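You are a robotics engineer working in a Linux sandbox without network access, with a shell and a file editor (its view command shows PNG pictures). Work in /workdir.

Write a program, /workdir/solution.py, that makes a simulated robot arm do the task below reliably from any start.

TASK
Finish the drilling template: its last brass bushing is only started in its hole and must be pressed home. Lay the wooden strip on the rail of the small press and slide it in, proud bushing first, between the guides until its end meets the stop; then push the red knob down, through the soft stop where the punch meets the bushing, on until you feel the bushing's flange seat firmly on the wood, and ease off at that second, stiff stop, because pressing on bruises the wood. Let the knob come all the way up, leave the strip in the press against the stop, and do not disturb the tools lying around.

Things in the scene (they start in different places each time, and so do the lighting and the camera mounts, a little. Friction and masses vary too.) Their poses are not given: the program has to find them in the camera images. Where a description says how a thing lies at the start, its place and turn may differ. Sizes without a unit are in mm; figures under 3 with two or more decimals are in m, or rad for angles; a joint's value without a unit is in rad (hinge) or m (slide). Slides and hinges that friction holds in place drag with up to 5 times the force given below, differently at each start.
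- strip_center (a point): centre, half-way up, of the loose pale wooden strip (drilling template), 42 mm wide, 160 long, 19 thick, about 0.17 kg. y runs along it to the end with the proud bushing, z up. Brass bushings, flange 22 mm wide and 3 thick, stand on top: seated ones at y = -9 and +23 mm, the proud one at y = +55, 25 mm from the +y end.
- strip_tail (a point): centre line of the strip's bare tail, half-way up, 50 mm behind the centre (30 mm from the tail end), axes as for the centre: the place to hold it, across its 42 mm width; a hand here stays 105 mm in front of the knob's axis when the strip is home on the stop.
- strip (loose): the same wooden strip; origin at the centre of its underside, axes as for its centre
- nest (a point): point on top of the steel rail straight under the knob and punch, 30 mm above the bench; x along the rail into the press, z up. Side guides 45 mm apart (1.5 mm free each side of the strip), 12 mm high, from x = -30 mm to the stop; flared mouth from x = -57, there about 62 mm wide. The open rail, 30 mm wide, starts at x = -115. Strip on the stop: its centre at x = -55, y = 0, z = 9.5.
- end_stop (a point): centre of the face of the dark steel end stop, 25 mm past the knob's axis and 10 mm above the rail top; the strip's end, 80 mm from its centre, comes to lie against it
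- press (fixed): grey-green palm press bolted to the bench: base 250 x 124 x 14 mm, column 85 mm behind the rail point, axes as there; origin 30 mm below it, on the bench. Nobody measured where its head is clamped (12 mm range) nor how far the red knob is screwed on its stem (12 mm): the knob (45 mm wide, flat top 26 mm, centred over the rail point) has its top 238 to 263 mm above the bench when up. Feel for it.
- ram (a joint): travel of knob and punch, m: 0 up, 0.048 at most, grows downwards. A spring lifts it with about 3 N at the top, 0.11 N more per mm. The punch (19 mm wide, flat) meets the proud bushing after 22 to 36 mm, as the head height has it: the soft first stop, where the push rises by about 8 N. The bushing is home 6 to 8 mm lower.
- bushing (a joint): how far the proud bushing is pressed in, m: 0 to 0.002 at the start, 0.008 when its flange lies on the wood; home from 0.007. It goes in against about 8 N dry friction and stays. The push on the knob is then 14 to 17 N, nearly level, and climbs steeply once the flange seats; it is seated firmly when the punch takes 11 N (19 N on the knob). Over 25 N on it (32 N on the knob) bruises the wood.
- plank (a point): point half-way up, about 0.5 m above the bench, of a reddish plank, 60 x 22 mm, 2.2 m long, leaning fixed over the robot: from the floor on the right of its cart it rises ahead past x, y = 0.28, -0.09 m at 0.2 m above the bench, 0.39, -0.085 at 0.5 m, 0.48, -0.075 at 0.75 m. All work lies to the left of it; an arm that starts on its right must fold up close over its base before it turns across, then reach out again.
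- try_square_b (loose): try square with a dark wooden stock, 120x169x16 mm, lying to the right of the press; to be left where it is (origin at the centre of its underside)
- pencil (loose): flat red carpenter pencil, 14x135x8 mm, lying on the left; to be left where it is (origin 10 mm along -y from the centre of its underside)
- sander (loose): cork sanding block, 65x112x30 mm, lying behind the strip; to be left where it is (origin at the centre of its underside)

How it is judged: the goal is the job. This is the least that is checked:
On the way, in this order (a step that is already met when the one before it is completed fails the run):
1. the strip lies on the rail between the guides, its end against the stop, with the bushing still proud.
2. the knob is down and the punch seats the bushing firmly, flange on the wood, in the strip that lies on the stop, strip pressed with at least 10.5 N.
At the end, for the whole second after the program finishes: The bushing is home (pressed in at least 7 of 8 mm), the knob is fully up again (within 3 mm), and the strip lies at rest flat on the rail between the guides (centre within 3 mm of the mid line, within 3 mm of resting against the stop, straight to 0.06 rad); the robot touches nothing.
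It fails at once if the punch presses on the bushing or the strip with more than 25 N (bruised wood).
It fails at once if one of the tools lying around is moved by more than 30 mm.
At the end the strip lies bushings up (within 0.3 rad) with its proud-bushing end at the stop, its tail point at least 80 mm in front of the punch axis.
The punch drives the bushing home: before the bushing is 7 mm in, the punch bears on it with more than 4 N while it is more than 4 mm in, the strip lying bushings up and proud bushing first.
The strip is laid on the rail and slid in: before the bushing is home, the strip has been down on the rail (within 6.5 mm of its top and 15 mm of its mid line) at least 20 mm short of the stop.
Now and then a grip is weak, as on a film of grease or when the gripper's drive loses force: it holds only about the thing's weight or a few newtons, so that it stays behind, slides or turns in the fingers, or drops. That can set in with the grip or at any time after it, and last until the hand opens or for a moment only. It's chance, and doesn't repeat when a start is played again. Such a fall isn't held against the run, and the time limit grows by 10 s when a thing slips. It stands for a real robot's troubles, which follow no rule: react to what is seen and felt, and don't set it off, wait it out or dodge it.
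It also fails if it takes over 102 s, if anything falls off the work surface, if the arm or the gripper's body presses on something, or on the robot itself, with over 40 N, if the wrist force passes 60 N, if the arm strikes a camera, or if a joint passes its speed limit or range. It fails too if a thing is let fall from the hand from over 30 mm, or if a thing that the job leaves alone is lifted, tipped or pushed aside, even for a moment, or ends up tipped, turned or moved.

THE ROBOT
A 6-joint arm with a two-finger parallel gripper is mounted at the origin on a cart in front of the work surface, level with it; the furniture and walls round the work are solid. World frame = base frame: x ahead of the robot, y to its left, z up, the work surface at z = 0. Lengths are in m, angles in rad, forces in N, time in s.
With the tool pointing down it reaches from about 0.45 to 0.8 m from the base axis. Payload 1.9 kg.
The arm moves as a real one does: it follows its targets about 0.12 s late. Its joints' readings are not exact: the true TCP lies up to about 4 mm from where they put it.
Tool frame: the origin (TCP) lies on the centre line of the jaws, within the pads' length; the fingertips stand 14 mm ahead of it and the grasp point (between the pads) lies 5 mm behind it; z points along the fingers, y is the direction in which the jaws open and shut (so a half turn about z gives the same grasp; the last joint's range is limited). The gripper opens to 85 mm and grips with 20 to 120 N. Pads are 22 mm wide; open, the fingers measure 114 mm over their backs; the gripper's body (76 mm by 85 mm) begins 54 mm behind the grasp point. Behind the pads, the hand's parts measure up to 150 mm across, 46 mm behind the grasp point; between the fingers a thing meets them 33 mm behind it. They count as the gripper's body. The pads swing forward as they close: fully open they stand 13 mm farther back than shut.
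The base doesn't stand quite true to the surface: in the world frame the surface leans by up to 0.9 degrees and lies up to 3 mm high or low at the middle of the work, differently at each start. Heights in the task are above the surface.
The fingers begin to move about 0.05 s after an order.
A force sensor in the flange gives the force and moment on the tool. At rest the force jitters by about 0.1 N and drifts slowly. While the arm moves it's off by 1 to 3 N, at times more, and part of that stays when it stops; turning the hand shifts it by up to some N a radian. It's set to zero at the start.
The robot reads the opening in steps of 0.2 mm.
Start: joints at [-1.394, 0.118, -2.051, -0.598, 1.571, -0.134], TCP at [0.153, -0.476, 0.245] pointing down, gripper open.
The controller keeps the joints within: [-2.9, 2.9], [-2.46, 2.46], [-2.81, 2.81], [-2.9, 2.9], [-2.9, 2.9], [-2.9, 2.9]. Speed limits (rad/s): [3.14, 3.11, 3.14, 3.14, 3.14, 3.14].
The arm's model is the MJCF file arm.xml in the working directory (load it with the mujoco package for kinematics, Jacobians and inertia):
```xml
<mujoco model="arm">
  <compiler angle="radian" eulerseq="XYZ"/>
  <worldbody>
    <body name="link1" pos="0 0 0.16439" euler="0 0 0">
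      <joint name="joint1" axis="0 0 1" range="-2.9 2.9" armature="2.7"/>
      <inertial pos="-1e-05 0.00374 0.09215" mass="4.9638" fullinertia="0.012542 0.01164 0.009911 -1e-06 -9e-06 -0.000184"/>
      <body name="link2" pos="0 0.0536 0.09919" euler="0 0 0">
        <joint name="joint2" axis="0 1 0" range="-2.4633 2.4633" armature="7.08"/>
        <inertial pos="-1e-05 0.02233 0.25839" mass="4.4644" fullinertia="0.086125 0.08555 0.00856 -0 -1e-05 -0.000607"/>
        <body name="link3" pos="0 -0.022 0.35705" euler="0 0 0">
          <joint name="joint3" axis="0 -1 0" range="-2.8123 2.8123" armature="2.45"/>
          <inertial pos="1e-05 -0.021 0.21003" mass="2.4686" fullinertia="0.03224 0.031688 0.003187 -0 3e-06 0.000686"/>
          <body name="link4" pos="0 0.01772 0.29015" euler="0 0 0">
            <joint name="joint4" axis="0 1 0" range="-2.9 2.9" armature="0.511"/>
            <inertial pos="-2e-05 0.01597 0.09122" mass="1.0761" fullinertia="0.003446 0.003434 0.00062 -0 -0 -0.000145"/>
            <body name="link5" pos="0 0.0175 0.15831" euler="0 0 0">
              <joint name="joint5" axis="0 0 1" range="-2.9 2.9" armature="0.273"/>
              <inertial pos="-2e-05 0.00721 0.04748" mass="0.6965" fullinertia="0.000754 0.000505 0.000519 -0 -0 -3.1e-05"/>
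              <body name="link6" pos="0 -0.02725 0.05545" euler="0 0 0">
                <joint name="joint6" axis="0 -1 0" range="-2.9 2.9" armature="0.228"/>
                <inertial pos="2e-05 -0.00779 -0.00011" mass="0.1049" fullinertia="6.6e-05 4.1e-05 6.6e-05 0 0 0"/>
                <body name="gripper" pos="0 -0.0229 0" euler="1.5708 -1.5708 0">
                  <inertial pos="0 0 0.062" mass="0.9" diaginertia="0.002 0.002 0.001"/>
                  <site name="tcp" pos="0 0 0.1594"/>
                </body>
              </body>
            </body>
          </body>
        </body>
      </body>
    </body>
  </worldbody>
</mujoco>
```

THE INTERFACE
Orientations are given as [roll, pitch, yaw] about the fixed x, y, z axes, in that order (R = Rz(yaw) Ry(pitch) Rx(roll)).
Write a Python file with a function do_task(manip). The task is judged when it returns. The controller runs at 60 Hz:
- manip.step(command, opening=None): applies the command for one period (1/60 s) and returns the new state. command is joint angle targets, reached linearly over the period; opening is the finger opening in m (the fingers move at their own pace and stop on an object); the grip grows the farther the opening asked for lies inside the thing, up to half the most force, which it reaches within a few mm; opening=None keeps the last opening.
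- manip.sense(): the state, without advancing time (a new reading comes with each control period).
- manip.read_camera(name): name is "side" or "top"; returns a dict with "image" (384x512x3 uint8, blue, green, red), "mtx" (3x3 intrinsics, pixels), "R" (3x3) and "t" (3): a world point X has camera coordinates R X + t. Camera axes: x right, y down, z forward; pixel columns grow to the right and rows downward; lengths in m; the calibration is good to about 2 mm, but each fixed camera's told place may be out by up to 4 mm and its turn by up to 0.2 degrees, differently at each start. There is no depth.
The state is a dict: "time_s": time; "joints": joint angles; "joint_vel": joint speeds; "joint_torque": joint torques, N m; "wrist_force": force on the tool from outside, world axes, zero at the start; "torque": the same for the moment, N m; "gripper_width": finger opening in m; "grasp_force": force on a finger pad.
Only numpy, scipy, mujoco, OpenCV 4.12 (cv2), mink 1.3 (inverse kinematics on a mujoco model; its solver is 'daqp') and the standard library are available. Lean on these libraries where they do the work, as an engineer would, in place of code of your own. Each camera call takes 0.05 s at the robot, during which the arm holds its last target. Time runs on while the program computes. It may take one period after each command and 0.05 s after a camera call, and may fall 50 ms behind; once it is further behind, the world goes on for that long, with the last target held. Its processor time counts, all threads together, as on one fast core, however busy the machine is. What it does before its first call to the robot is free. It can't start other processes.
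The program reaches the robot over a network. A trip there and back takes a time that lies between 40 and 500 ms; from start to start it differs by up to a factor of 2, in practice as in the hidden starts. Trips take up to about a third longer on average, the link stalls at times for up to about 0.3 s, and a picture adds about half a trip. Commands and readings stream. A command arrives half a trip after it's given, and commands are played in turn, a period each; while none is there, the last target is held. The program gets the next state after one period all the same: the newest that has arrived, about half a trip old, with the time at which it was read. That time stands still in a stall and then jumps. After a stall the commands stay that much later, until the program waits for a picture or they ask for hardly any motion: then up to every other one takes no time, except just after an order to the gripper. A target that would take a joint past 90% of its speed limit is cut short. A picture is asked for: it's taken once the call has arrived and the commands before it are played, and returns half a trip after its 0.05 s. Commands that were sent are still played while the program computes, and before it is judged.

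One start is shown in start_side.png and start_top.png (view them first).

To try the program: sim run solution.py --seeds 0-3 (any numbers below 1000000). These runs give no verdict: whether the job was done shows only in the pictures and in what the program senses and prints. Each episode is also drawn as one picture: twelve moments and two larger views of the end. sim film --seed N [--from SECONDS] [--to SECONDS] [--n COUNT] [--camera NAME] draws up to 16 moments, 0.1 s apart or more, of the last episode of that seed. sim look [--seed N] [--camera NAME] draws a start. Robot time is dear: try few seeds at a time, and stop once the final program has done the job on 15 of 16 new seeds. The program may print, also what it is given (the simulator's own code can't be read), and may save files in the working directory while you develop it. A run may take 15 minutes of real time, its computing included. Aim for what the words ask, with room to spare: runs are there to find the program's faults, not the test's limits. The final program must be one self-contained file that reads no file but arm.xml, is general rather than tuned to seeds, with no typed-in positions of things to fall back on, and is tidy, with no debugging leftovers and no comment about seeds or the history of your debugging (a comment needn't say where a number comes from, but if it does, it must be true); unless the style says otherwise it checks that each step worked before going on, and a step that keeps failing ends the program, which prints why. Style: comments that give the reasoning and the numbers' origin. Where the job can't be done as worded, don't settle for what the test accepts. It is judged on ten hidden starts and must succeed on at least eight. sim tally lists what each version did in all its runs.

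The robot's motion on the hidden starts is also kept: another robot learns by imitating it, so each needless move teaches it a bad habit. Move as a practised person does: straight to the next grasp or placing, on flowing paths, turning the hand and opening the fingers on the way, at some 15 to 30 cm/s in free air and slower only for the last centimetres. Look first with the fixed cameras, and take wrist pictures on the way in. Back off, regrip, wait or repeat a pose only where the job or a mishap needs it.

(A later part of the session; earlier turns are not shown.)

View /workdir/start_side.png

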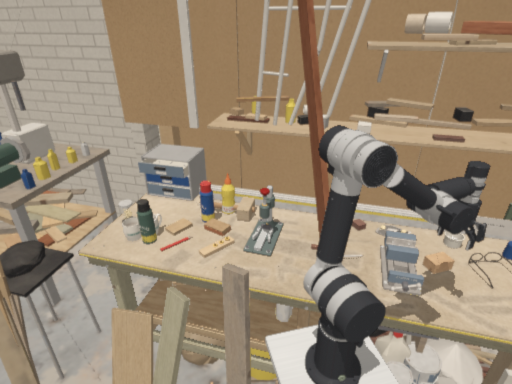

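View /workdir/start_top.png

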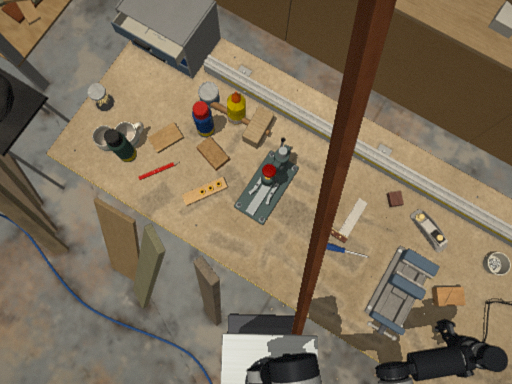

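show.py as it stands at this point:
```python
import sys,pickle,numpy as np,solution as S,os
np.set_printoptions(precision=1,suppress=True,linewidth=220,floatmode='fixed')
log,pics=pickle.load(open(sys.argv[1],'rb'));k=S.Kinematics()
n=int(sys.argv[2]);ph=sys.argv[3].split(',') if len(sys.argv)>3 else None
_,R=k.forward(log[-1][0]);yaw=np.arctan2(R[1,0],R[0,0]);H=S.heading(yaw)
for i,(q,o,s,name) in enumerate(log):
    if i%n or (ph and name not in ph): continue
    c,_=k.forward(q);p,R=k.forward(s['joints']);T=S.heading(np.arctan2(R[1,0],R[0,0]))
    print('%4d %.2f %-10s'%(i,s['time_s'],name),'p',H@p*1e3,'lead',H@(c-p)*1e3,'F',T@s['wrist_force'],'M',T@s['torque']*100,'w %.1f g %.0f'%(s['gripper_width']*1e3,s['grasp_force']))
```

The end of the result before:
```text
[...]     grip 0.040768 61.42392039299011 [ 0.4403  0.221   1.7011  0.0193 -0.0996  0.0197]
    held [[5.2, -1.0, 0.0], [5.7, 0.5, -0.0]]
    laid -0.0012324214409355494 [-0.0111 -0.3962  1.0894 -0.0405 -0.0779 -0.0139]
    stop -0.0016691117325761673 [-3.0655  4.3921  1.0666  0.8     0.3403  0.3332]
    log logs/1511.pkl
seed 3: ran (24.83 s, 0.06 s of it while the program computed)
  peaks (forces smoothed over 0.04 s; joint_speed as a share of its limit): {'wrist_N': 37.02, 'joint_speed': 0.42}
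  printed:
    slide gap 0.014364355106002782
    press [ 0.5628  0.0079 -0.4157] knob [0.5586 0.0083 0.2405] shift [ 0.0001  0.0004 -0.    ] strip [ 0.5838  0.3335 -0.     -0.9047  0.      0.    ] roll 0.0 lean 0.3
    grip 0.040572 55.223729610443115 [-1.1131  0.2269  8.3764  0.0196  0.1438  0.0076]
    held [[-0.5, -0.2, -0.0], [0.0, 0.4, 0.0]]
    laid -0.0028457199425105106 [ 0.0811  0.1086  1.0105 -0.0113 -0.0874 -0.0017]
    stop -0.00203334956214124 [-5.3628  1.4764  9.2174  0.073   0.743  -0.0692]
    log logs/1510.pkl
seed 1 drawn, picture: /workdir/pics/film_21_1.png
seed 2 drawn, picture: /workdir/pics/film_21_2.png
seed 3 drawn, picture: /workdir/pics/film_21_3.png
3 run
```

```bash
cd /workdir; for f in 1509 1510 1511; do echo == $f; python3 show.py logs/$f.pkl 8 lay_down,slide_in,release | cut -c1-140; python3 show.py logs/$f.pkl 6 press_knob | tail -n +20 | cut -c1-100; done
```

```text
== 1509
 456 8.31 lay_down   p [444.4 230.3  70.4] lead [ 0.0 -0.5 -0.3] F [ 0.5  3.6 -1.5] M [ 1.8 11.0  5.9] w 40.6 g 62
 464 8.45 lay_down   p [444.4 230.0  70.5] lead [-0.4 -2.5 -7.6] F [ 0.7  3.6 -1.9] M [ 1.9 11.3  6.0] w 40.6 g 62
 472 8.58 lay_down   p [445.3 229.8  71.1] lead [ -1.8  -4.8 -16.8] F [ 0.3  3.7 -1.1] M [ 3.0 10.6  5.5] w 40.6 g 62
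 480 8.71 lay_down   p [445.3 227.6  63.9] lead [ -1.8  -2.8 -10.2] F [ 0.7  3.0 -1.3] M [1.5 8.5 5.4] w 40.6 g 62
 488 8.85 lay_down   p [442.9 224.6  53.6] lead [0.6 0.1 0.2] F [ 0.5  2.9 -2.1] M [-0.6 12.9  5.6] w 40.6 g 62
 496 8.98 lay_down   p [443.0 224.4  53.0] lead [ 0.6  0.3 -1.2] F [ 0.4  3.3 -1.2] M [2.0 9.3 5.0] w 40.6 g 62
 504 9.12 lay_down   p [443.6 224.7  53.7] lead [-0.1  0.1 -3.0] F [ 0.5  2.9 -1.0] M [1.5 9.2 5.5] w 40.6 g 62
 512 9.25 lay_down   p [443.8 224.7  52.5] lead [-0.3 -0.0 -2.1] F [ 0.7  3.3 -1.3] M [ 2.2 10.4  4.8] w 40.6 g 62
 520 9.38 lay_down   p [443.4 224.6  50.8] lead [ 0.1  0.1 -2.0] F [ 0.3  2.6 -1.4] M [ 1.4 11.3  5.5] w 40.6 g 62
 528 9.52 lay_down   p [443.6 224.7  50.3] lead [-0.1  0.1 -2.4] F [0.1 3.1 0.0] M [2.2 7.1 5.4] w 40.6 g 63
 536 9.65 slide_in   p [443.8 224.7  49.2] lead [-0.1  0.0 -1.5] F [-0.8  2.9  4.6] M [ 5.9 -5.9  5.4] w 40.6 g 63
 544 9.78 slide_in   p [443.8 224.8  48.5] lead [ 5.0 -0.0  0.1] F [-1.6  2.9  7.7] M [  5.3 -12.1   5.0] w 40.6 g 63
 552 9.92 slide_in   p [444.3 224.9  48.5] lead [12.5 -0.2  0.5] F [-2.4  2.7  6.5] M [ 2.1 -4.8  3.4] w 40.6 g 63
 560 10.05 slide_in   p [449.6 225.0  49.2] lead [15.2 -0.4  0.2] F [-1.1  3.5  4.8] M [7.6 0.0 6.5] w 40.6 g 63
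 568 10.18 slide_in   p [458.1 225.0  49.5] lead [14.7 -0.3  0.1] F [-1.0  3.5  4.3] M [8.9 2.5 6.1] w 40.6 g 63
 576 10.32 slide_in   p [466.2 224.8  49.7] lead [14.6 -0.2  0.1] F [-0.8  2.8  4.5] M [9.4 7.2 5.9] w 40.6 g 63
 584 10.45 slide_in   p [474.2 224.7  49.8] lead [14.6 -0.1  0.1] F [-1.3  3.4  5.4] M [11.2 11.6  6.6] w 40.6 g 63
 592 10.58 slide_in   p [482.2 224.7  49.9] lead [14.6 -0.1  0.0] F [-1.3  3.4  4.9] M [11.6 17.3  7.2] w 40.6 g 63
 600 10.72 slide_in   p [490.2 224.6  50.0] lead [14.6 -0.1 -0.0] F [-1.7  2.8  5.3] M [11.5 22.6  6.4] w 40.6 g 63
 608 10.85 slide_in   p [498.2 224.6  50.0] lead [14.5 -0.1 -0.0] F [-1.9  3.6  5.5] M [12.9 27.8  8.0] w 40.6 g 63
 616 10.98 slide_in   p [506.1 224.6  50.0] lead [10.3 -0.1 -0.0] F [-1.4  3.1  5.4] M [13.0 33.3  7.6] w 40.6 g 63
 624 11.12 slide_in   p [513.5 224.5  50.0] lead [ 3.0 -0.0 -0.0] F [-0.9  3.2  4.4] M [13.8 31.4  7.6] w 40.6 g 63
 632 11.25 slide_in   p [516.4 224.5  50.0] lead [ 1.0  0.0 -0.0] F [-1.4  3.1  5.4] M [14.6 37.8  6.8] w 40.6 g 63
 640 11.38 slide_in   p [516.5 224.5  50.0] lead [ 1.7  0.0 -0.0] F [-1.3  2.8  5.4] M [ 9.3 38.2  5.9] w 40.6 g 63
 648 11.52 slide_in   p [517.3 224.6  50.0] lead [ 1.4 -0.1 -0.0] F [-1.2  2.9  5.0] M [15.2 37.4  6.5] w 40.6 g 63
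 656 11.64 slide_in   p [518.0 224.6  49.9] lead [ 1.5 -0.1  0.0] F [-7.0  2.3 10.2] M [  5.9 145.7   4.3] w 40.6 g 64
 664 11.78 release    p [518.1 224.7  49.9] lead [ 1.4 -0.2  0.1] F [-16.2   1.0  17.7] M [-11.3 314.0  -4.8] w 40.6 g 65
 786 13.82 press_knob p [605.7 226.7 308.9] lead [ 27.2   0.1 -16.6] F [ 1.1  2.8 -0.5] M [10.9  0.3
 792 13.92 press_knob p [621.0 226.9 304.8] lead [ 12.4  -0.1 -21.5] F [0.4 3.4 0.6] M [11.4 -1.2  6
 798 14.01 press_knob p [628.6 226.7 297.8] lead [  4.8   0.1 -22.6] F [1.1 3.1 0.2] M [11.6 -2.0  5
 804 14.12 press_knob p [633.0 227.0 290.0] lead [  0.4  -0.2 -21.5] F [0.9 3.3 0.7] M [11.1 -1.0  5
 810 14.22 press_knob p [633.5 227.1 281.5] lead [ -0.1  -0.3 -19.0] F [0.6 3.2 0.5] M [10.9  1.2  5
 816 14.32 press_knob p [633.3 227.0 273.1] lead [  0.2  -0.1 -15.8] F [-1.2  3.0  2.2] M [ 4.9 17.3
 822 14.41 press_knob p [633.5 227.0 267.4] lead [ -0.0  -0.2 -14.8] F [-3.9  3.1  5.4] M [-11.1  79
 828 14.52 press_knob p [633.4 227.0 261.0] lead [ -0.0  -0.2 -12.3] F [-4.4  3.0  5.8] M [-13.7  87
 834 14.61 press_knob p [633.4 227.0 256.2] lead [-0.0 -0.2 -9.1] F [-4.3  3.0  6.3] M [-15.5  94.3 
 840 14.72 press_knob p [633.4 227.0 251.5] lead [-0.0 -0.2 -4.6] F [-4.7  2.5  6.8] M [-18.8 101.3 
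 846 14.82 press_knob p [633.4 227.0 248.6] lead [ 0.1 -0.2 -3.6] F [-4.1  2.5  6.4] M [-15.0  89.8 
 852 14.91 press_knob p [633.4 227.0 247.8] lead [ 0.0 -0.2 -4.7] F [-5.1  2.6  6.9] M [-19.6 105.1 
 858 15.02 press_knob p [633.5 227.1 246.9] lead [-0.0 -0.2 -4.8] F [-5.9  1.7  7.2] M [-25.6 125.0 
 864 15.12 press_knob p [633.4 227.0 245.1] lead [-0.0 -0.2 -4.4] F [-6.1  2.1  7.3] M [-25.0 120.4 
 870 15.22 press_knob p [633.4 227.0 243.6] lead [ 0.0 -0.2 -4.5] F [-5.9  2.3  7.0] M [-24.0 118.8 
 876 15.32 press_knob p [633.4 227.0 242.4] lead [-0.0 -0.2 -4.7] F [-6.2  2.5  7.1] M [-27.2 130.3 
 882 15.40 press_knob p [633.6 227.1 241.5] lead [-0.2 -0.3 -5.1] F [-9.4  2.0 14.2] M [-48.7 192.6 
 888 15.52 press_knob p [633.9 227.2 241.4] lead [-0.5 -0.4 -5.5] F [-16.6   0.5  19.6] M [-87.5 331
 894 15.62 press_knob p [633.9 227.2 240.5] lead [-0.5 -0.4 -4.9] F [-17.2   0.2  19.9] M [-89.7 340
 900 15.72 press_knob p [633.9 227.2 239.6] lead [-0.5 -0.4 -4.1] F [-16.6   0.6  19.5] M [-86.9 329
 906 15.82 press_knob p [633.9 227.2 239.2] lead [-0.5 -0.4 -3.9] F [-16.9   0.4  19.4] M [-87.8 333
 912 15.92 press_knob p [633.9 227.2 238.9] lead [-0.5 -0.4 -3.8] F [-17.1   0.7  19.6] M [-88.2 334
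 918 16.01 press_knob p [633.9 227.2 238.8] lead [-0.5 -0.4 -3.7] F [-17.1   0.3  19.7] M [-89.1 334
 924 16.12 press_knob p [633.9 227.2 238.6] lead [-0.5 -0.4 -3.7] F [-17.3   0.3  19.5] M [-88.8 335
 930 16.22 press_knob p [633.9 227.2 238.4] lead [-0.5 -0.4 -3.7] F [-17.1   0.1  19.7] M [-88.5 335
 936 16.32 press_knob p [633.9 227.2 238.3] lead [-0.5 -0.4 -3.7] F [-17.2   0.6  19.8] M [-88.5 336
 942 16.41 press_knob p [633.9 227.2 238.2] lead [-0.5 -0.4 -3.7] F [-17.4   0.2  20.0] M [-88.5 336
 948 16.52 press_knob p [633.9 227.2 238.0] lead [-0.5 -0.4 -3.7] F [-17.4   0.2  19.7] M [-88.8 336
 954 16.62 press_knob p [633.9 227.2 237.9] lead [-0.5 -0.4 -3.7] F [-17.3   0.6  19.9] M [-89.4 337
 960 16.71 press_knob p [633.9 227.2 237.7] lead [-0.5 -0.4 -3.7] F [-17.3   0.4  19.6] M [-89.7 337
 966 16.82 press_knob p [633.9 227.2 237.6] lead [-0.5 -0.4 -3.7] F [-17.6   0.2  20.1] M [-90.0 337
 972 16.92 press_knob p [633.9 227.2 237.4] lead [-0.5 -0.4 -3.7] F [-17.3   0.3  20.0] M [-90.0 337
 978 17.02 press_knob p [633.9 227.2 237.3] lead [-0.5 -0.4 -3.7] F [-17.4   0.3  19.8] M [-89.8 339
 984 17.11 press_knob p [633.9 227.2 237.1] lead [-0.5 -0.4 -3.7] F [-17.5   0.2  20.1] M [-90.0 339
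 990 17.22 press_knob p [633.9 227.2 236.9] lead [-0.5 -0.4 -3.7] F [-17.5   0.3  20.0] M [-90.4 339
 996 17.32 press_knob p [633.9 227.2 236.8] lead [-0.5 -0.4 -3.7] F [-17.4   0.4  20.1] M [-89.5 339
1002 17.42 press_knob p [633.9 227.2 236.7] lead [-0.5 -0.4 -3.7] F [-17.6   0.5  19.9] M [-90.5 340
1008 17.52 press_knob p [633.9 227.2 236.5] lead [-0.5 -0.4 -3.7] F [-17.3   0.3  19.9] M [-90.7 340
1014 17.62 press_knob p [633.9 227.2 236.4] lead [-0.5 -0.4 -3.7] F [-17.6   0.4  20.0] M [-91.0 340
1020 17.72 press_knob p [633.9 227.2 236.2] lead [-0.5 -0.4 -3.7] F [-17.4   0.5  19.9] M [-91.0 341
1026 17.82 press_knob p [633.9 227.2 236.1] lead [-0.5 -0.4 -3.7] F [-17.6   0.4  19.9] M [-90.8 341
1032 17.92 press_knob p [633.9 227.2 235.9] lead [-0.5 -0.4 -3.7] F [-17.3   0.6  20.1] M [-90.9 341
1038 18.02 press_knob p [633.9 227.2 235.8] lead [-0.5 -0.4 -3.7] F [-17.6   0.4  20.1] M [-91.1 342
1044 18.12 press_knob p [633.9 227.2 235.6] lead [-0.5 -0.4 -3.7] F [-17.4   0.4  20.2] M [-92.2 342
1050 18.22 press_knob p [633.9 227.2 235.5] lead [-0.5 -0.4 -3.7] F [-17.5   0.5  20.4] M [-92.1 343
1056 18.31 press_knob p [633.9 227.2 235.3] lead [-0.5 -0.4 -3.7] F [-17.4   0.2  20.2] M [-91.5 344
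1062 18.42 press_knob p [633.9 227.2 235.2] lead [-0.5 -0.4 -3.7] F [-17.8   0.2  20.3] M [-91.9 345
1068 18.52 press_knob p [633.9 227.2 235.0] lead [-0.5 -0.4 -3.7] F [-17.6   0.3  20.4] M [-92.0 345
1074 18.62 press_knob p [633.9 227.2 234.9] lead [-0.5 -0.4 -3.7] F [-17.4   0.6  20.2] M [-91.7 345
1080 18.72 press_knob p [633.9 227.2 234.7] lead [-0.5 -0.4 -3.7] F [-17.6   0.4  20.3] M [-91.8 345
1086 18.82 press_knob p [633.9 227.2 234.6] lead [-0.5 -0.4 -3.7] F [-17.7   0.2  20.2] M [-92.1 346
1092 18.92 press_knob p [633.9 227.2 234.4] lead [-0.5 -0.4 -3.7] F [-17.6   0.0  20.3] M [-92.5 346
1098 19.01 press_knob p [633.9 227.2 234.3] lead [-0.5 -0.4 -3.8] F [-17.6   0.0  20.4] M [-92.5 347
1104 19.12 press_knob p [633.9 227.2 234.1] lead [-0.5 -0.4 -3.7] F [-17.8   0.1  20.2] M [-92.9 347
1110 19.22 press_knob p [633.9 227.2 234.0] lead [-0.5 -0.4 -3.8] F [-18.0  -0.2  21.0] M [-96.1 358
1116 19.32 press_knob p [634.0 227.2 234.0] lead [-0.6 -0.4 -3.9] F [-18.6  -0.1  21.7] M [-99.5 370
1122 19.40 press_knob p [634.0 227.3 234.0] lead [-0.6 -0.4 -4.1] F [-19.2  -0.1  22.3] M [-102.8  3
1128 19.52 press_knob p [634.0 227.3 234.0] lead [-0.6 -0.4 -4.2] F [-19.9  -0.4  23.2] M [-106.5  3
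1134 19.61 press_knob p [634.1 227.3 234.0] lead [-0.6 -0.4 -4.3] F [-20.7  -0.5  23.9] M [-109.9  4
1140 19.72 press_knob p [634.1 227.3 233.9] lead [-0.7 -0.4 -4.5] F [-21.5  -0.5  24.7] M [-114.8  4
1146 19.82 press_knob p [634.1 227.3 233.9] lead [-0.7 -0.5 -4.5] F [-22.0  -0.6  25.3] M [-117.5  4
1152 19.92 press_knob p [634.1 227.3 233.9] lead [-0.7 -0.5 -4.5] F [-22.6  -0.8  26.1] M [-121.7  4
1158 20.02 press_knob p [634.2 227.3 233.9] lead [-0.7 -0.5 -4.5] F [-22.8  -0.8  26.2] M [-122.8  4
1164 20.12 press_knob p [634.2 227.3 233.9] lead [-0.7 -0.5 -4.5] F [-22.9  -0.7  26.2] M [-123.1  4
1170 20.22 press_knob p [634.2 227.3 233.9] lead [-0.7 -0.5 -4.5] F [-22.9  -0.7  26.1] M [-122.9  4
1176 20.32 press_knob p [634.2 227.3 233.9] lead [-0.7 -0.5 -4.5] F [-22.9  -0.8  26.1] M [-122.7  4
1182 20.41 press_knob p [634.2 227.3 233.9] lead [-0.7 -0.5 -4.5] F [-22.7  -0.8  26.1] M [-121.9  4
1188 20.52 press_knob p [634.2 227.3 233.9] lead [-0.7 -0.5 -4.5] F [-23.0  -0.8  26.0] M [-122.5  4
1194 20.62 press_knob p [634.2 227.3 233.9] lead [-0.7 -0.5 -4.3] F [-23.0  -1.0  26.2] M [-123.0  4
1200 20.72 press_knob p [634.2 227.3 233.9] lead [-0.7 -0.5 -0.7] F [-22.8  -0.9  26.0] M [-123.0  4
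1206 20.81 press_knob p [634.2 227.3 233.9] lead [-0.7 -0.5  7.0] F [-22.8  -0.9  26.2] M [-123.2  4
1212 20.92 press_knob p [634.0 227.3 233.9] lead [-0.6 -0.4 15.0] F [-21.1  -0.2  27.9] M [-112.0  4
1218 21.02 press_knob p [632.9 226.9 235.0] lead [ 0.5 -0.0 21.8] F [0.3 3.7 6.0] M [8.1 5.3 5.1] w 
1224 21.12 press_knob p [633.1 226.9 241.3] lead [ 0.3 -0.1 23.6] F [-0.7  3.7  4.7] M [ 3.3 25.1  2
1230 21.22 press_knob p [633.1 226.9 249.3] lead [ 0.3 -0.1 23.6] F [-0.8  3.4  3.9] M [ 5.1 22.3  3
1236 21.32 press_knob p [633.1 226.9 257.6] lead [ 0.3 -0.1 23.2] F [0.3 3.4 2.9] M [12.8 -0.7  6.1]
1242 21.42 press_knob p [633.2 226.9 266.8] lead [ 0.2 -0.1 22.1] F [0.3 4.3 2.3] M [20.4  7.4  5.8]
1248 21.52 press_knob p [633.2 226.9 275.7] lead [ 0.2 -0.1 21.2] F [ 0.0  3.6 -0.6] M [12.3  3.0  4
1254 21.61 press_knob p [633.1 226.8 283.1] lead [ 0.3  0.0 20.3] F [ 0.0  2.9 -0.3] M [12.5  3.4  5
1260 21.72 press_knob p [633.2 226.9 292.3] lead [ 0.2 -0.0 12.7] F [ 0.4  3.2 -0.0] M [12.2  3.4  5
== 1510
 488 8.90 lay_down   p [335.5 229.5  70.5] lead [ 0.0 -0.6 -0.4] F [-0.9  0.4 -2.1] M [0.6 9.9 0.8] w 40.4 g 62
 496 9.03 lay_down   p [335.5 229.2  70.5] lead [ 0.1 -0.2 -7.9] F [-0.9  0.6 -2.3] M [ 1.0  9.5 -0.4] w 40.4 g 62
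 504 9.17 lay_down   p [336.6 229.5  71.2] lead [ -0.8  -0.6 -17.1] F [-0.9  0.2 -1.1] M [ 0.2 10.4  0.2] w 40.4 g 62
 512 9.30 lay_down   p [337.3 229.8  64.3] lead [ -1.5  -0.8 -10.3] F [-0.8 -0.3 -0.7] M [ 0.1  9.0 -0.2] w 40.4 g 62
 520 9.43 lay_down   p [335.9 229.0  55.4] lead [-0.1 -0.0 -0.8] F [-1.1 -0.4 -1.9] M [-0.9 10.5 -0.2] w 40.4 g 62
 528 9.57 lay_down   p [335.7 228.9  54.0] lead [ 0.1  0.1 -1.4] F [-0.6 -0.3 -1.2] M [-0.1  9.0 -0.2] w 40.4 g 62
 536 9.70 lay_down   p [335.8 229.0  54.2] lead [-0.0  0.0 -2.8] F [-1.2 -0.5 -1.8] M [-1.0 12.7  0.0] w 40.4 g 62
 544 9.83 lay_down   p [336.4 229.2  53.8] lead [-0.6 -0.3 -2.5] F [-0.7 -0.4 -1.4] M [ 1.0  8.6 -0.4] w 40.4 g 62
 552 9.97 lay_down   p [335.9 229.0  51.9] lead [-0.1 -0.0 -1.9] F [-0.9 -0.1 -1.6] M [ 0.4 10.0 -0.4] w 40.4 g 62
 560 10.10 lay_down   p [335.9 229.0  51.5] lead [-0.1 -0.0 -2.5] F [-0.5  0.1 -1.3] M [0.0 9.3 0.1] w 40.4 g 62
 568 10.24 lay_down   p [335.8 229.0  50.0] lead [-0.0  0.0 -1.9] F [-0.2 -0.4 -1.4] M [-0.6  9.0 -0.3] w 40.4 g 62
 576 10.36 lay_down   p [335.6 228.9  48.8] lead [ 0.2  0.1 -2.1] F [-0.6 -0.6 -1.5] M [-0.9  9.3  0.0] w 40.4 g 62
 584 10.51 lay_down   p [335.7 228.9  47.9] lead [ 0.1  0.1 -2.2] F [-0.9 -0.3 -1.2] M [-0.1  9.4 -0.5] w 40.4 g 62
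 592 10.64 lay_down   p [335.6 228.8  46.4] lead [ 0.2  0.1 -2.0] F [-1.0 -0.4 -1.7] M [0.4 8.4 0.3] w 40.4 g 62
 600 10.76 slide_in   p [335.6 228.8  45.5] lead [ 0.2  0.1 -2.0] F [-1.0 -0.2 -0.7] M [-1.2  1.0 -1.5] w 40.4 g 62
 608 10.91 slide_in   p [335.7 228.9  44.4] lead [ 2.7  0.0 -0.4] F [-1.7 -0.5  3.6] M [-8.7 -1.5 -2.6] w 40.4 g 63
 616 11.03 slide_in   p [335.6 228.9  43.8] lead [10.5 -0.1  0.9] F [-1.1  0.3  5.7] M [  4.0 -30.8   2.7] w 40.4 g 63
 624 11.17 slide_in   p [338.1 228.8  43.6] lead [16.0 -0.1  1.4] F [-3.5 -0.2  7.2] M [-8.0 -2.2 -1.1] w 40.4 g 63
 632 11.31 slide_in   p [344.7 228.9  44.1] lead [17.4 -0.4  1.2] F [-2.9 -0.1  6.3] M [-6.9 -1.5 -1.4] w 40.4 g 63
 640 11.43 slide_in   p [350.0 228.7  44.1] lead [20.2 -0.3  1.3] F [-3.8 -0.3  8.7] M [-10.8   4.8  -2.1] w 40.4 g 63
 648 11.57 slide_in   p [358.0 228.7  44.5] lead [20.1 -0.4  1.1] F [-4.2 -0.2  9.2] M [-11.0  11.1  -2.4] w 40.4 g 63
 656 11.70 slide_in   p [366.1 228.6  44.7] lead [20.0 -0.4  0.9] F [-4.0 -0.6 10.7] M [-13.9  21.0  -3.4] w 40.4 g 63
 664 11.83 slide_in   p [374.2 228.5  45.0] lead [19.9 -0.5  0.6] F [-4.4 -0.7 12.1] M [-16.8  33.3  -3.4] w 40.4 g 64
 672 11.97 slide_in   p [382.4 228.5  45.2] lead [19.7 -0.6  0.4] F [-4.6 -0.5 14.0] M [-20.9  46.5  -3.5] w 40.4 g 64
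 680 12.09 slide_in   p [390.0 228.4  45.5] lead [18.3 -0.6  0.2] F [-4.1 -0.5 11.9] M [-21.0  48.6  -3.4] w 40.4 g 64
 688 12.23 slide_in   p [398.3 228.1  45.7] lead [10.5 -0.4 -0.1] F [-2.3 -0.7  3.5] M [-7.2 13.2 -1.5] w 40.4 g 63
 696 12.36 slide_in   p [405.1 227.9  46.0] lead [ 3.6 -0.1 -0.3] F [-1.0 -0.1 -0.4] M [-2.3 -4.4 -1.0] w 40.4 g 62
 704 12.50 slide_in   p [408.5 227.8  46.0] lead [ 1.1 -0.0 -0.3] F [-1.4 -0.2 -0.1] M [-1.2 -3.1  0.3] w 40.4 g 62
 712 12.62 slide_in   p [408.7 227.8  45.9] lead [ 1.7 -0.1 -0.2] F [-3.8 -1.0  4.5] M [-17.0  37.5  -4.2] w 40.4 g 63
 720 12.77 release    p [408.9 227.9  45.8] lead [ 1.6 -0.2 -0.1] F [-19.1  -3.3  23.1] M [-85.4 323.8 -22.9] w 40.4 g 65
 728 12.90 release    p [408.9 227.8  45.4] lead [ 1.5 -0.1  0.2] F [-1.2 -0.8 -0.2] M [-5.9  1.1 -0.8] w 44.1 g 0
 846 14.87 press_knob p [480.5 224.9 310.0] lead [ 37.3  -2.0 -15.7] F [-1.4 -0.7 -0.1] M [18.4  7.4
 852 14.97 press_knob p [497.0 223.5 305.9] lead [ 21.5  -0.7 -20.5] F [-1.5  0.0 -0.5] M [19.2  7.7
< truncated lines 143-190 >
...9.7 223.4 230.5] lead [-1.1 -0.6 -3.3] F [-11.4  -0.3  19.0] M [-73.4 184
1146 19.88 press_knob p [519.7 223.4 230.4] lead [-1.1 -0.6 -3.3] F [-11.3  -0.0  19.0] M [-73.1 184
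1152 19.97 press_knob p [519.7 223.4 230.2] lead [-1.1 -0.7 -3.3] F [-11.8  -0.3  19.2] M [-73.8 183
1158 20.07 press_knob p [519.7 223.4 230.1] lead [-1.1 -0.7 -3.3] F [-11.7   0.1  19.0] M [-72.7 184
1164 20.17 press_knob p [519.7 223.4 230.0] lead [-1.1 -0.7 -3.3] F [-11.6  -0.1  19.2] M [-73.5 183
1170 20.27 press_knob p [519.7 223.4 229.8] lead [-1.1 -0.7 -3.3] F [-11.8  -0.5  19.0] M [-72.7 184
1176 20.36 press_knob p [519.8 223.4 229.8] lead [-1.2 -0.7 -3.4] F [-12.4  -0.4  19.9] M [-80.8 195
1182 20.47 press_knob p [519.8 223.5 229.7] lead [-1.2 -0.7 -3.5] F [-13.1  -0.6  20.9] M [-88.6 207
1188 20.57 press_knob p [519.9 223.5 229.7] lead [-1.3 -0.7 -3.7] F [-13.9  -0.6  21.8] M [-89.6 221
1194 20.67 press_knob p [519.9 223.4 229.7] lead [-1.3 -0.7 -3.8] F [-14.7  -0.6  22.6] M [-91.8 233
1200 20.76 press_knob p [519.9 223.5 229.6] lead [-1.3 -0.7 -3.9] F [-15.3  -0.6  23.3] M [-98.2 244
1206 20.87 press_knob p [520.0 223.5 229.6] lead [-1.4 -0.7 -4.0] F [-15.9  -0.6  24.4] M [-105.9  2
1212 20.97 press_knob p [520.0 223.5 229.6] lead [-1.4 -0.7 -4.0] F [-16.8  -0.7  25.1] M [-112.4  2
1218 21.07 press_knob p [520.0 223.5 229.6] lead [-1.5 -0.7 -4.0] F [-17.3  -1.0  25.7] M [-118.9  2
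1224 21.17 press_knob p [520.1 223.5 229.6] lead [-1.5 -0.8 -4.0] F [-17.7  -1.1  26.3] M [-123.0  2
1230 21.27 press_knob p [520.1 223.5 229.5] lead [-1.5 -0.8 -4.0] F [-17.9  -0.9  25.9] M [-122.6  2
1236 21.36 press_knob p [520.1 223.5 229.6] lead [-1.5 -0.8 -4.0] F [-17.8  -1.0  26.3] M [-123.2  2
1242 21.48 press_knob p [520.1 223.5 229.6] lead [-1.5 -0.8 -4.0] F [-17.9  -1.0  26.3] M [-123.1  2
1248 21.57 press_knob p [520.1 223.5 229.5] lead [-1.5 -0.8 -4.0] F [-17.9  -0.9  26.3] M [-122.8  2
1254 21.66 press_knob p [520.1 223.5 229.5] lead [-1.5 -0.8 -4.0] F [-17.9  -1.3  26.3] M [-122.5  2
1260 21.77 press_knob p [520.1 223.5 229.5] lead [-1.5 -0.8 -3.8] F [-17.9  -1.1  26.3] M [-122.8  2
1266 21.87 press_knob p [520.1 223.5 229.6] lead [-1.5 -0.8 -0.2] F [-17.8  -1.3  26.1] M [-122.9  2
1272 21.98 press_knob p [520.1 223.5 229.5] lead [-1.5 -0.8  7.4] F [-17.7  -1.1  26.4] M [-123.3  2
1278 22.07 press_knob p [519.9 223.5 229.5] lead [-1.4 -0.7 15.5] F [-16.1   0.1  27.8] M [-115.1  2
1284 22.17 press_knob p [518.6 222.9 230.8] lead [-0.0 -0.1 22.1] F [3.4 3.7 4.4] M [ 68.4 -72.7  24
1290 22.27 press_knob p [518.5 222.8 237.0] lead [ 0.1 -0.0 23.9] F [1.5 2.5 4.3] M [ 42.6 -48.8  16
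1296 22.37 press_knob p [518.3 222.7 244.9] lead [ 0.2  0.0 24.0] F [1.6 2.2 2.8] M [ 40.4 -49.0  16
1302 22.47 press_knob p [518.3 222.7 253.9] lead [ 0.3  0.1 23.1] F [0.6 0.9 2.6] M [ 29.1 -27.4   9
1308 22.57 press_knob p [518.2 222.7 262.8] lead [ 0.4  0.1 22.2] F [-0.1  0.4  1.5] M [20.4 -9.0  4
1314 22.67 press_knob p [518.0 222.6 271.0] lead [ 0.6  0.2 22.0] F [-0.7 -0.2 -0.5] M [19.9 10.2 -0
1320 22.77 press_knob p [518.1 222.6 279.3] lead [ 0.5  0.1 21.5] F [-0.5  0.4 -1.4] M [19.5  8.9 -0
1326 22.87 press_knob p [518.4 222.7 288.0] lead [ 0.2  0.0 17.6] F [-0.9 -0.1 -1.5] M [19.1  8.3  0
1332 22.98 press_knob p [518.5 222.8 297.0] lead [ 0.1 -0.0  9.1] F [-0.7  0.0 -0.8] M [19.1  9.1 -0
== 1511
 480 8.66 lay_down   p [312.5 337.7  70.7] lead [ 0.3 -0.7 -0.2] F [-0.1  1.0 -2.0] M [ 0.7 10.7 -0.0] w 40.8 g 62
 488 8.78 lay_down   p [312.7 337.3  70.6] lead [-0.6 -0.8 -2.8] F [-0.2  0.9 -2.1] M [ 0.2 10.4 -0.3] w 40.8 g 62
 496 8.92 lay_down   p [313.0 337.3  71.0] lead [ -3.8  -2.4 -13.5] F [-0.2  0.6 -2.3] M [-0.0 12.0  0.6] w 40.8 g 62
 504 9.06 lay_down   p [312.6 337.0  67.2] lead [ -4.5  -2.8 -13.7] F [ 0.2  0.7 -0.5] M [1.4 8.6 0.0] w 40.8 g 62
 512 9.19 lay_down   p [309.3 334.3  56.6] lead [-1.2 -0.1 -2.1] F [-0.0  0.8 -2.4] M [-1.1 12.9 -0.2] w 40.8 g 62
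 520 9.32 lay_down   p [308.4 333.6  53.8] lead [-0.3  0.6 -1.1] F [ 0.4  0.9 -1.1] M [2.4 8.6 0.4] w 40.8 g 62
 528 9.46 lay_down   p [308.8 333.9  54.2] lead [-0.7  0.3 -2.9] F [-0.0  0.8 -0.9] M [ 0.8 10.3  0.1] w 40.8 g 62
 536 9.59 lay_down   p [309.0 334.1  53.0] lead [-0.9  0.1 -2.1] F [-0.2  0.2 -1.5] M [ 0.3 10.8 -0.6] w 40.8 g 62
 544 9.62 lay_down   p [308.9 334.0  52.6] lead [-0.8  0.2 -2.6] F [-0.3  0.4 -1.6] M [-0.5 10.9 -0.1] w 40.8 g 62
 552 9.85 lay_down   p [308.7 333.8  51.3] lead [-0.5  0.4 -2.5] F [-0.2  0.5 -1.3] M [-0.2 11.3 -0.7] w 40.8 g 62
 560 9.99 lay_down   p [308.7 333.8  50.5] lead [-0.6  0.4 -2.4] F [-0.3  0.6 -1.2] M [ 0.8 11.3  0.3] w 40.8 g 62
 568 10.12 lay_down   p [308.6 333.7  49.4] lead [-0.5  0.4 -2.2] F [ 0.1  0.5 -1.7] M [ 0.7 10.4 -0.4] w 40.8 g 62
 576 10.26 lay_down   p [308.4 333.8  48.3] lead [-0.3  0.4 -2.3] F [-0.0  0.3 -1.4] M [ 0.8 11.7 -0.5] w 40.8 g 62
 584 10.39 lay_down   p [308.2 334.0  47.7] lead [-0.1  0.1 -2.4] F [-0.2  0.6 -1.0] M [-0.5  5.3 -1.3] w 40.8 g 62
 592 10.53 slide_in   p [308.1 334.1  46.6] lead [ 0.1  0.1 -1.8] F [-0.4  0.3 -0.4] M [-2.5 -4.1 -2.8] w 40.8 g 62
 600 10.66 slide_in   p [308.1 334.2  45.7] lead [ 4.4 -0.1 -0.0] F [-0.7  0.3  2.5] M [-4.9 -7.2 -3.6] w 40.8 g 63
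 608 10.79 slide_in   p [308.1 334.2  45.2] lead [12.3 -0.4  1.1] F [-0.7  0.6  4.5] M [  5.4 -19.2  -0.8] w 40.8 g 63
 616 10.93 slide_in   p [308.9 334.8  45.4] lead [19.5 -1.2  1.3] F [-1.4 -0.0  4.4] M [-3.1 -3.9 -2.8] w 40.8 g 63
 624 11.06 slide_in   p [315.6 335.2  45.3] lead [20.8 -1.8  1.6] F [-1.9  0.4  5.1] M [ 3.6 -8.1 -1.2] w 40.8 g 63
 632 11.18 slide_in   p [323.5 334.7  45.7] lead [20.9 -1.6  1.4] F [-1.7  0.6  4.2] M [ 6.4 -0.9  0.3] w 40.8 g 63
 640 11.32 slide_in   p [332.6 333.7  46.1] lead [19.8 -0.8  1.0] F [-1.5  1.0 -0.0] M [21.6 -3.8 11.9] w 40.8 g 62
 648 11.46 slide_in   p [341.3 333.5  47.2] lead [19.0 -0.8  0.0] F [-1.2  2.0 -1.1] M [28.5  8.4 17.0] w 40.8 g 62
 656 11.59 slide_in   p [349.8 333.3  48.1] lead [18.5 -0.8 -0.9] F [-0.9  2.3 -2.1] M [28.1 15.0 17.1] w 40.8 g 62
 664 11.72 slide_in   p [357.8 332.9  47.8] lead [18.5 -0.7 -0.5] F [-1.0  2.7 -1.3] M [38.2 17.8 24.1] w 40.8 g 62
 672 11.86 slide_in   p [365.7 332.7  47.5] lead [15.2 -0.6 -0.3] F [-0.9  2.6 -1.3] M [40.8 13.9 24.4] w 40.8 g 62
 680 11.98 slide_in   p [373.2 332.4  47.4] lead [ 7.9 -0.4 -0.1] F [-1.4  2.8 -0.9] M [42.0 12.6 26.7] w 40.8 g 62
 688 12.12 slide_in   p [379.9 332.3  47.4] lead [ 1.2 -0.2 -0.2] F [-0.6  3.0 -1.9] M [47.6 11.3 28.1] w 40.8 g 62
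 696 12.26 slide_in   p [381.0 332.1  47.3] lead [ 1.3 -0.1 -0.1] F [-0.7  3.2 -1.3] M [54.5  4.7 35.1] w 40.8 g 62
 704 12.39 slide_in   p [381.3 332.1  47.3] lead [ 1.6 -0.1 -0.0] F [-1.4  2.9 -1.1] M [46.3 15.1 27.9] w 40.8 g 62
 712 12.53 release    p [381.4 332.0  46.7] lead [1.7 0.0 0.6] F [-7.3  2.4 -0.3] M [ 40.2 119.8  33.6] w 40.8 g 62
 720 12.66 release    p [381.5 331.9  46.4] lead [1.6 0.1 0.9] F [-2.8  0.5 -0.3] M [ 0.1 31.3  2.1] w 42.1 g 11
 840 14.65 press_knob p [465.4 329.4 309.6] lead [ 32.0  -0.5 -12.8] F [-0.9  1.0  0.6] M [18.7 10.1
 846 14.76 press_knob p [482.7 328.7 305.3] lead [ 16.3   0.3 -17.1] F [-0.5  0.7  0.5] M [18.5  7.7
 852 14.85 press_knob p [493.0 328.4 300.1] lead [  6.1   0.5 -20.4] F [-0.0  0.8  0.1] M [18.9  7.4
 858 14.96 press_knob p [498.8 329.3 293.3] lead [  0.2  -0.4 -20.8] F [-0.4  0.2  0.9] M [19.0  8.1
 864 15.05 press_knob p [499.4 329.5 285.3] lead [ -0.4  -0.5 -19.0] F [-0.3  0.8  0.6] M [19.1 12.1
 870 15.16 press_knob p [498.9 329.1 275.5] lead [  0.2  -0.2 -14.7] F [-0.8  0.8  0.2] M [18.9 13.0
 876 15.26 press_knob p [498.9 329.1 268.6] lead [  0.1  -0.1 -12.7] F [-0.8  0.7  0.1] M [19.2 12.4
 882 15.36 press_knob p [499.3 329.2 263.4] lead [ -0.2  -0.3 -11.9] F [-3.2  0.5  4.7] M [ -9.0  48
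 888 15.46 press_knob p [499.3 329.2 258.5] lead [-0.2 -0.3 -9.6] F [-3.3  0.7  5.3] M [ -5.8  49.7 
 894 15.56 press_knob p [499.2 329.2 253.7] lead [-0.2 -0.3 -5.1] F [-3.2  1.0  5.6] M [  3.7  44.8 
 900 15.66 press_knob p [499.2 329.2 250.2] lead [-0.1 -0.2 -3.2] F [-2.0  2.2  5.3] M [20.2 28.7 -4
 906 15.75 press_knob p [499.2 329.2 249.0] lead [-0.1 -0.3 -4.1] F [-2.4  2.0  5.6] M [19.3 31.1 -5
 912 15.86 press_knob p [499.3 329.2 248.1] lead [-0.2 -0.3 -4.7] F [-3.2  1.7  6.1] M [ 10.6  47.3 
 918 15.96 press_knob p [499.3 329.2 246.3] lead [-0.2 -0.3 -4.4] F [-2.9  2.3  6.5] M [ 13.5  46.0 
 924 16.06 press_knob p [499.2 329.2 244.6] lead [-0.2 -0.3 -4.3] F [-3.1  2.3  6.6] M [16.5 43.8 -9
 930 16.16 press_knob p [499.3 329.3 243.1] lead [-0.2 -0.3 -4.5] F [-3.5  2.1  6.4] M [ 15.1  49.6 
 936 16.26 press_knob p [499.3 329.3 241.6] lead [-0.2 -0.3 -4.4] F [-3.3  2.2  6.3] M [ 16.2  52.2 
 942 16.36 press_knob p [499.5 329.4 240.4] lead [-0.4 -0.5 -4.8] F [-6.2  2.0 13.0] M [-22.3  86.6 
 948 16.45 press_knob p [499.8 329.7 240.1] lead [-0.7 -0.7 -5.3] F [-11.6  -0.4  18.4] M [-91.0 168
 954 16.56 press_knob p [499.9 329.7 239.1] lead [-0.8 -0.8 -4.6] F [-12.4  -0.7  19.1] M [-100.7  1
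 960 16.66 press_knob p [499.8 329.7 238.0] lead [-0.8 -0.8 -3.6] F [-12.1  -0.1  18.7] M [-95.0 178
 966 16.76 press_knob p [499.8 329.7 237.5] lead [-0.8 -0.8 -3.3] F [-12.2  -0.6  18.6] M [-92.5 178
 972 16.79 press_knob p [499.8 329.7 237.4] lead [-0.8 -0.8 -3.3] F [-12.0  -0.5  18.5] M [-92.9 179
 978 16.95 press_knob p [499.8 329.7 237.2] lead [-0.8 -0.8 -3.2] F [-12.2  -0.5  18.5] M [-92.3 180
 984 17.06 press_knob p [499.8 329.7 237.1] lead [-0.8 -0.8 -3.3] F [-12.0  -0.6  18.5] M [-92.4 180
 990 17.16 press_knob p [499.9 329.7 237.0] lead [-0.8 -0.8 -3.4] F [-12.5  -0.7  18.7] M [-94.5 183
 996 17.25 press_knob p [499.9 329.7 236.7] lead [-0.8 -0.8 -3.3] F [-12.3  -0.4  18.5] M [-93.3 182
1002 17.36 press_knob p [499.9 329.7 236.5] lead [-0.8 -0.8 -3.2] F [-12.5  -0.5  18.8] M [-92.7 182
1008 17.45 press_knob p [499.9 329.7 236.4] lead [-0.8 -0.8 -3.3] F [-12.4  -0.4  18.6] M [-92.0 182
1014 17.55 press_knob p [499.9 329.7 236.3] lead [-0.8 -0.8 -3.3] F [-12.5  -0.4  18.5] M [-92.4 182
1020 17.66 press_knob p [499.9 329.7 236.1] lead [-0.8 -0.8 -3.2] F [-12.4  -0.5  18.5] M [-93.0 183
1026 17.76 press_knob p [499.9 329.7 236.0] lead [-0.8 -0.8 -3.2] F [-12.2  -0.2  18.7] M [-92.4 183
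1032 17.86 press_knob p [499.9 329.7 235.8] lead [-0.8 -0.8 -3.3] F [-12.5  -0.5  18.7] M [-92.6 184
1038 17.96 press_knob p [499.9 329.7 235.7] lead [-0.8 -0.8 -3.3] F [-12.5  -0.5  18.5] M [-92.0 183
1044 18.05 press_knob p [499.9 329.7 235.5] lead [-0.8 -0.8 -3.3] F [-12.4  -0.3  18.8] M [-92.2 183
1050 18.16 press_knob p [499.9 329.7 235.4] lead [-0.8 -0.8 -3.3] F [-12.2  -0.2  18.9] M [-91.8 184
1056 18.25 press_knob p [499.9 329.7 235.2] lead [-0.8 -0.8 -3.3] F [-12.5  -0.2  19.1] M [-92.4 184
1062 18.36 press_knob p [499.9 329.7 235.1] lead [-0.8 -0.8 -3.3] F [-12.6  -0.4  19.1] M [-92.0 184
1068 18.46 press_knob p [499.9 329.7 234.9] lead [-0.8 -0.8 -3.3] F [-12.4  -0.2  19.0] M [-92.0 185
1074 18.56 press_knob p [499.9 329.7 234.8] lead [-0.8 -0.8 -3.3] F [-12.6  -0.3  18.8] M [-92.0 185
1080 18.66 press_knob p [499.9 329.7 234.6] lead [-0.8 -0.8 -3.3] F [-12.7  -0.1  19.0] M [-92.3 185
1086 18.76 press_knob p [499.9 329.7 234.5] lead [-0.8 -0.8 -3.3] F [-13.0  -0.3  19.1] M [-91.9 185
1092 18.86 press_knob p [499.9 329.7 234.3] lead [-0.8 -0.8 -3.3] F [-12.7  -0.0  19.2] M [-92.0 185
1098 18.96 press_knob p [499.9 329.7 234.2] lead [-0.8 -0.8 -3.3] F [-12.8   0.1  19.1] M [-92.8 186
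1104 18.97 press_knob p [499.9 329.7 234.2] lead [-0.8 -0.8 -3.4] F [-12.8   0.1  19.0] M [-91.6 185
1110 19.16 press_knob p [499.9 329.7 233.9] lead [-0.8 -0.8 -3.3] F [-12.9  -0.0  18.9] M [-89.9 186
1116 19.26 press_knob p [499.9 329.7 233.9] lead [-0.8 -0.8 -3.4] F [-12.8  -0.2  19.0] M [-91.1 185
1122 19.36 press_knob p [499.9 329.7 233.8] lead [-0.8 -0.8 -3.5] F [-13.0  -0.1  18.9] M [-92.6 188
1128 19.46 press_knob p [499.9 329.7 233.5] lead [-0.8 -0.8 -3.3] F [-12.7   0.0  19.0] M [-91.0 187
1134 19.55 press_knob p [499.9 329.7 233.3] lead [-0.8 -0.8 -3.3] F [-12.9  -0.1  19.1] M [-91.5 187
1140 19.66 press_knob p [499.9 329.7 233.2] lead [-0.8 -0.8 -3.3] F [-12.8   0.0  19.1] M [-91.2 187
1146 19.76 press_knob p [499.9 329.7 233.0] lead [-0.8 -0.8 -3.3] F [-12.8  -0.1  19.4] M [-90.9 188
1152 19.86 press_knob p [499.9 329.7 232.9] lead [-0.8 -0.8 -3.4] F [-13.5  -0.4  19.8] M [-99.1 197
1158 19.96 press_knob p [499.9 329.8 232.9] lead [-0.9 -0.8 -3.5] F [-14.1  -0.2  20.7] M [-105.9  2
1164 20.06 press_knob p [500.0 329.8 232.9] lead [-0.9 -0.9 -3.6] F [-14.6  -0.6  21.4] M [-113.5  2
1170 20.15 press_knob p [500.0 329.8 232.9] lead [-0.9 -0.9 -3.8] F [-15.0  -0.8  21.8] M [-120.2  2
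1176 20.25 press_knob p [500.0 329.8 232.8] lead [-1.0 -0.9 -3.9] F [-15.6  -1.0  22.9] M [-127.7  2
1182 20.36 press_knob p [500.1 329.9 232.8] lead [-1.0 -0.9 -4.0] F [-16.4  -1.4  23.6] M [-136.3  2
1188 20.46 press_knob p [500.1 329.9 232.8] lead [-1.0 -1.0 -4.1] F [-17.0  -1.4  24.2] M [-143.7  2
1194 20.55 press_knob p [500.1 329.9 232.7] lead [-1.1 -1.0 -4.1] F [-17.4  -1.9  24.8] M [-150.5  2
1200 20.65 press_knob p [500.2 329.9 232.7] lead [-1.1 -1.0 -4.1] F [-18.0  -2.1  25.5] M [-158.8  2
1206 20.75 press_knob p [500.2 329.9 232.7] lead [-1.1 -1.0 -4.1] F [-18.4  -2.0  25.9] M [-162.4  2
1212 20.86 press_knob p [500.2 329.9 232.7] lead [-1.1 -1.0 -4.1] F [-18.3  -2.2  25.8] M [-163.1  2
1218 20.95 press_knob p [500.2 329.9 232.7] lead [-1.1 -1.0 -4.1] F [-18.2  -2.1  26.0] M [-162.3  2
1224 21.06 press_knob p [500.2 329.9 232.7] lead [-1.1 -1.0 -4.1] F [-18.3  -1.9  26.0] M [-162.8  2
1230 21.16 press_knob p [500.2 329.9 232.7] lead [-1.1 -1.0 -4.1] F [-18.4  -1.9  25.8] M [-162.6  2
1236 21.26 press_knob p [500.2 329.9 232.7] lead [-1.1 -1.0 -4.1] F [-18.2  -2.1  26.0] M [-162.3  2
1242 21.36 press_knob p [500.2 329.9 232.7] lead [-1.1 -1.0 -4.1] F [-18.4  -2.3  26.2] M [-162.3  2
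1248 21.45 press_knob p [500.2 329.9 232.7] lead [-1.1 -1.0 -2.2] F [-18.3  -2.4  26.0] M [-162.7  2
1254 21.56 press_knob p [500.2 329.9 232.7] lead [-1.1 -1.0  4.7] F [-18.4  -2.2  25.9] M [-162.6  2
1260 21.66 press_knob p [500.1 329.9 232.6] lead [-1.0 -1.0 12.7] F [-17.3  -1.1  27.9] M [-154.4  2
1266 21.76 press_knob p [499.0 329.1 233.8] lead [ 0.1 -0.1 19.5] F [-0.1  4.7  4.5] M [68.8 -4.5 11
1272 21.85 press_knob p [498.7 328.9 238.9] lead [ 0.3  0.1 22.5] F [2.1 3.3 4.0] M [ 56.5 -33.8  17
1278 21.96 press_knob p [498.7 328.8 247.1] lead [ 0.4  0.1 22.2] F [2.1 2.8 2.9] M [ 49.9 -37.3  18
1284 22.05 press_knob p [498.7 328.8 255.4] lead [ 0.4  0.1 21.9] F [1.8 2.0 2.5] M [ 32.5 -24.6  11
1290 22.16 press_knob p [498.7 328.8 265.2] lead [ 0.3  0.1 20.1] F [0.4 0.6 1.7] M [ 18.8 -12.7   5
1296 22.25 press_knob p [498.6 328.5 272.6] lead [ 0.5  0.4 20.7] F [-0.2  0.0 -0.7] M [19.4 12.3 -1
1302 22.36 press_knob p [498.8 328.5 281.8] lead [ 0.3  0.4 19.4] F [-0.2  0.8 -0.6] M [20.7 12.3 -0
1308 22.46 press_knob p [499.0 328.7 290.4] lead [ 0.1  0.2 15.6] F [-0.3  0.1 -0.4] M [20.1 12.0 -0
1314 22.56 press_knob p [499.1 328.8 298.7] lead [-0.1  0.2  7.9] F [-0.0  0.5 -0.6] M [19.8 12.9 -0
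```

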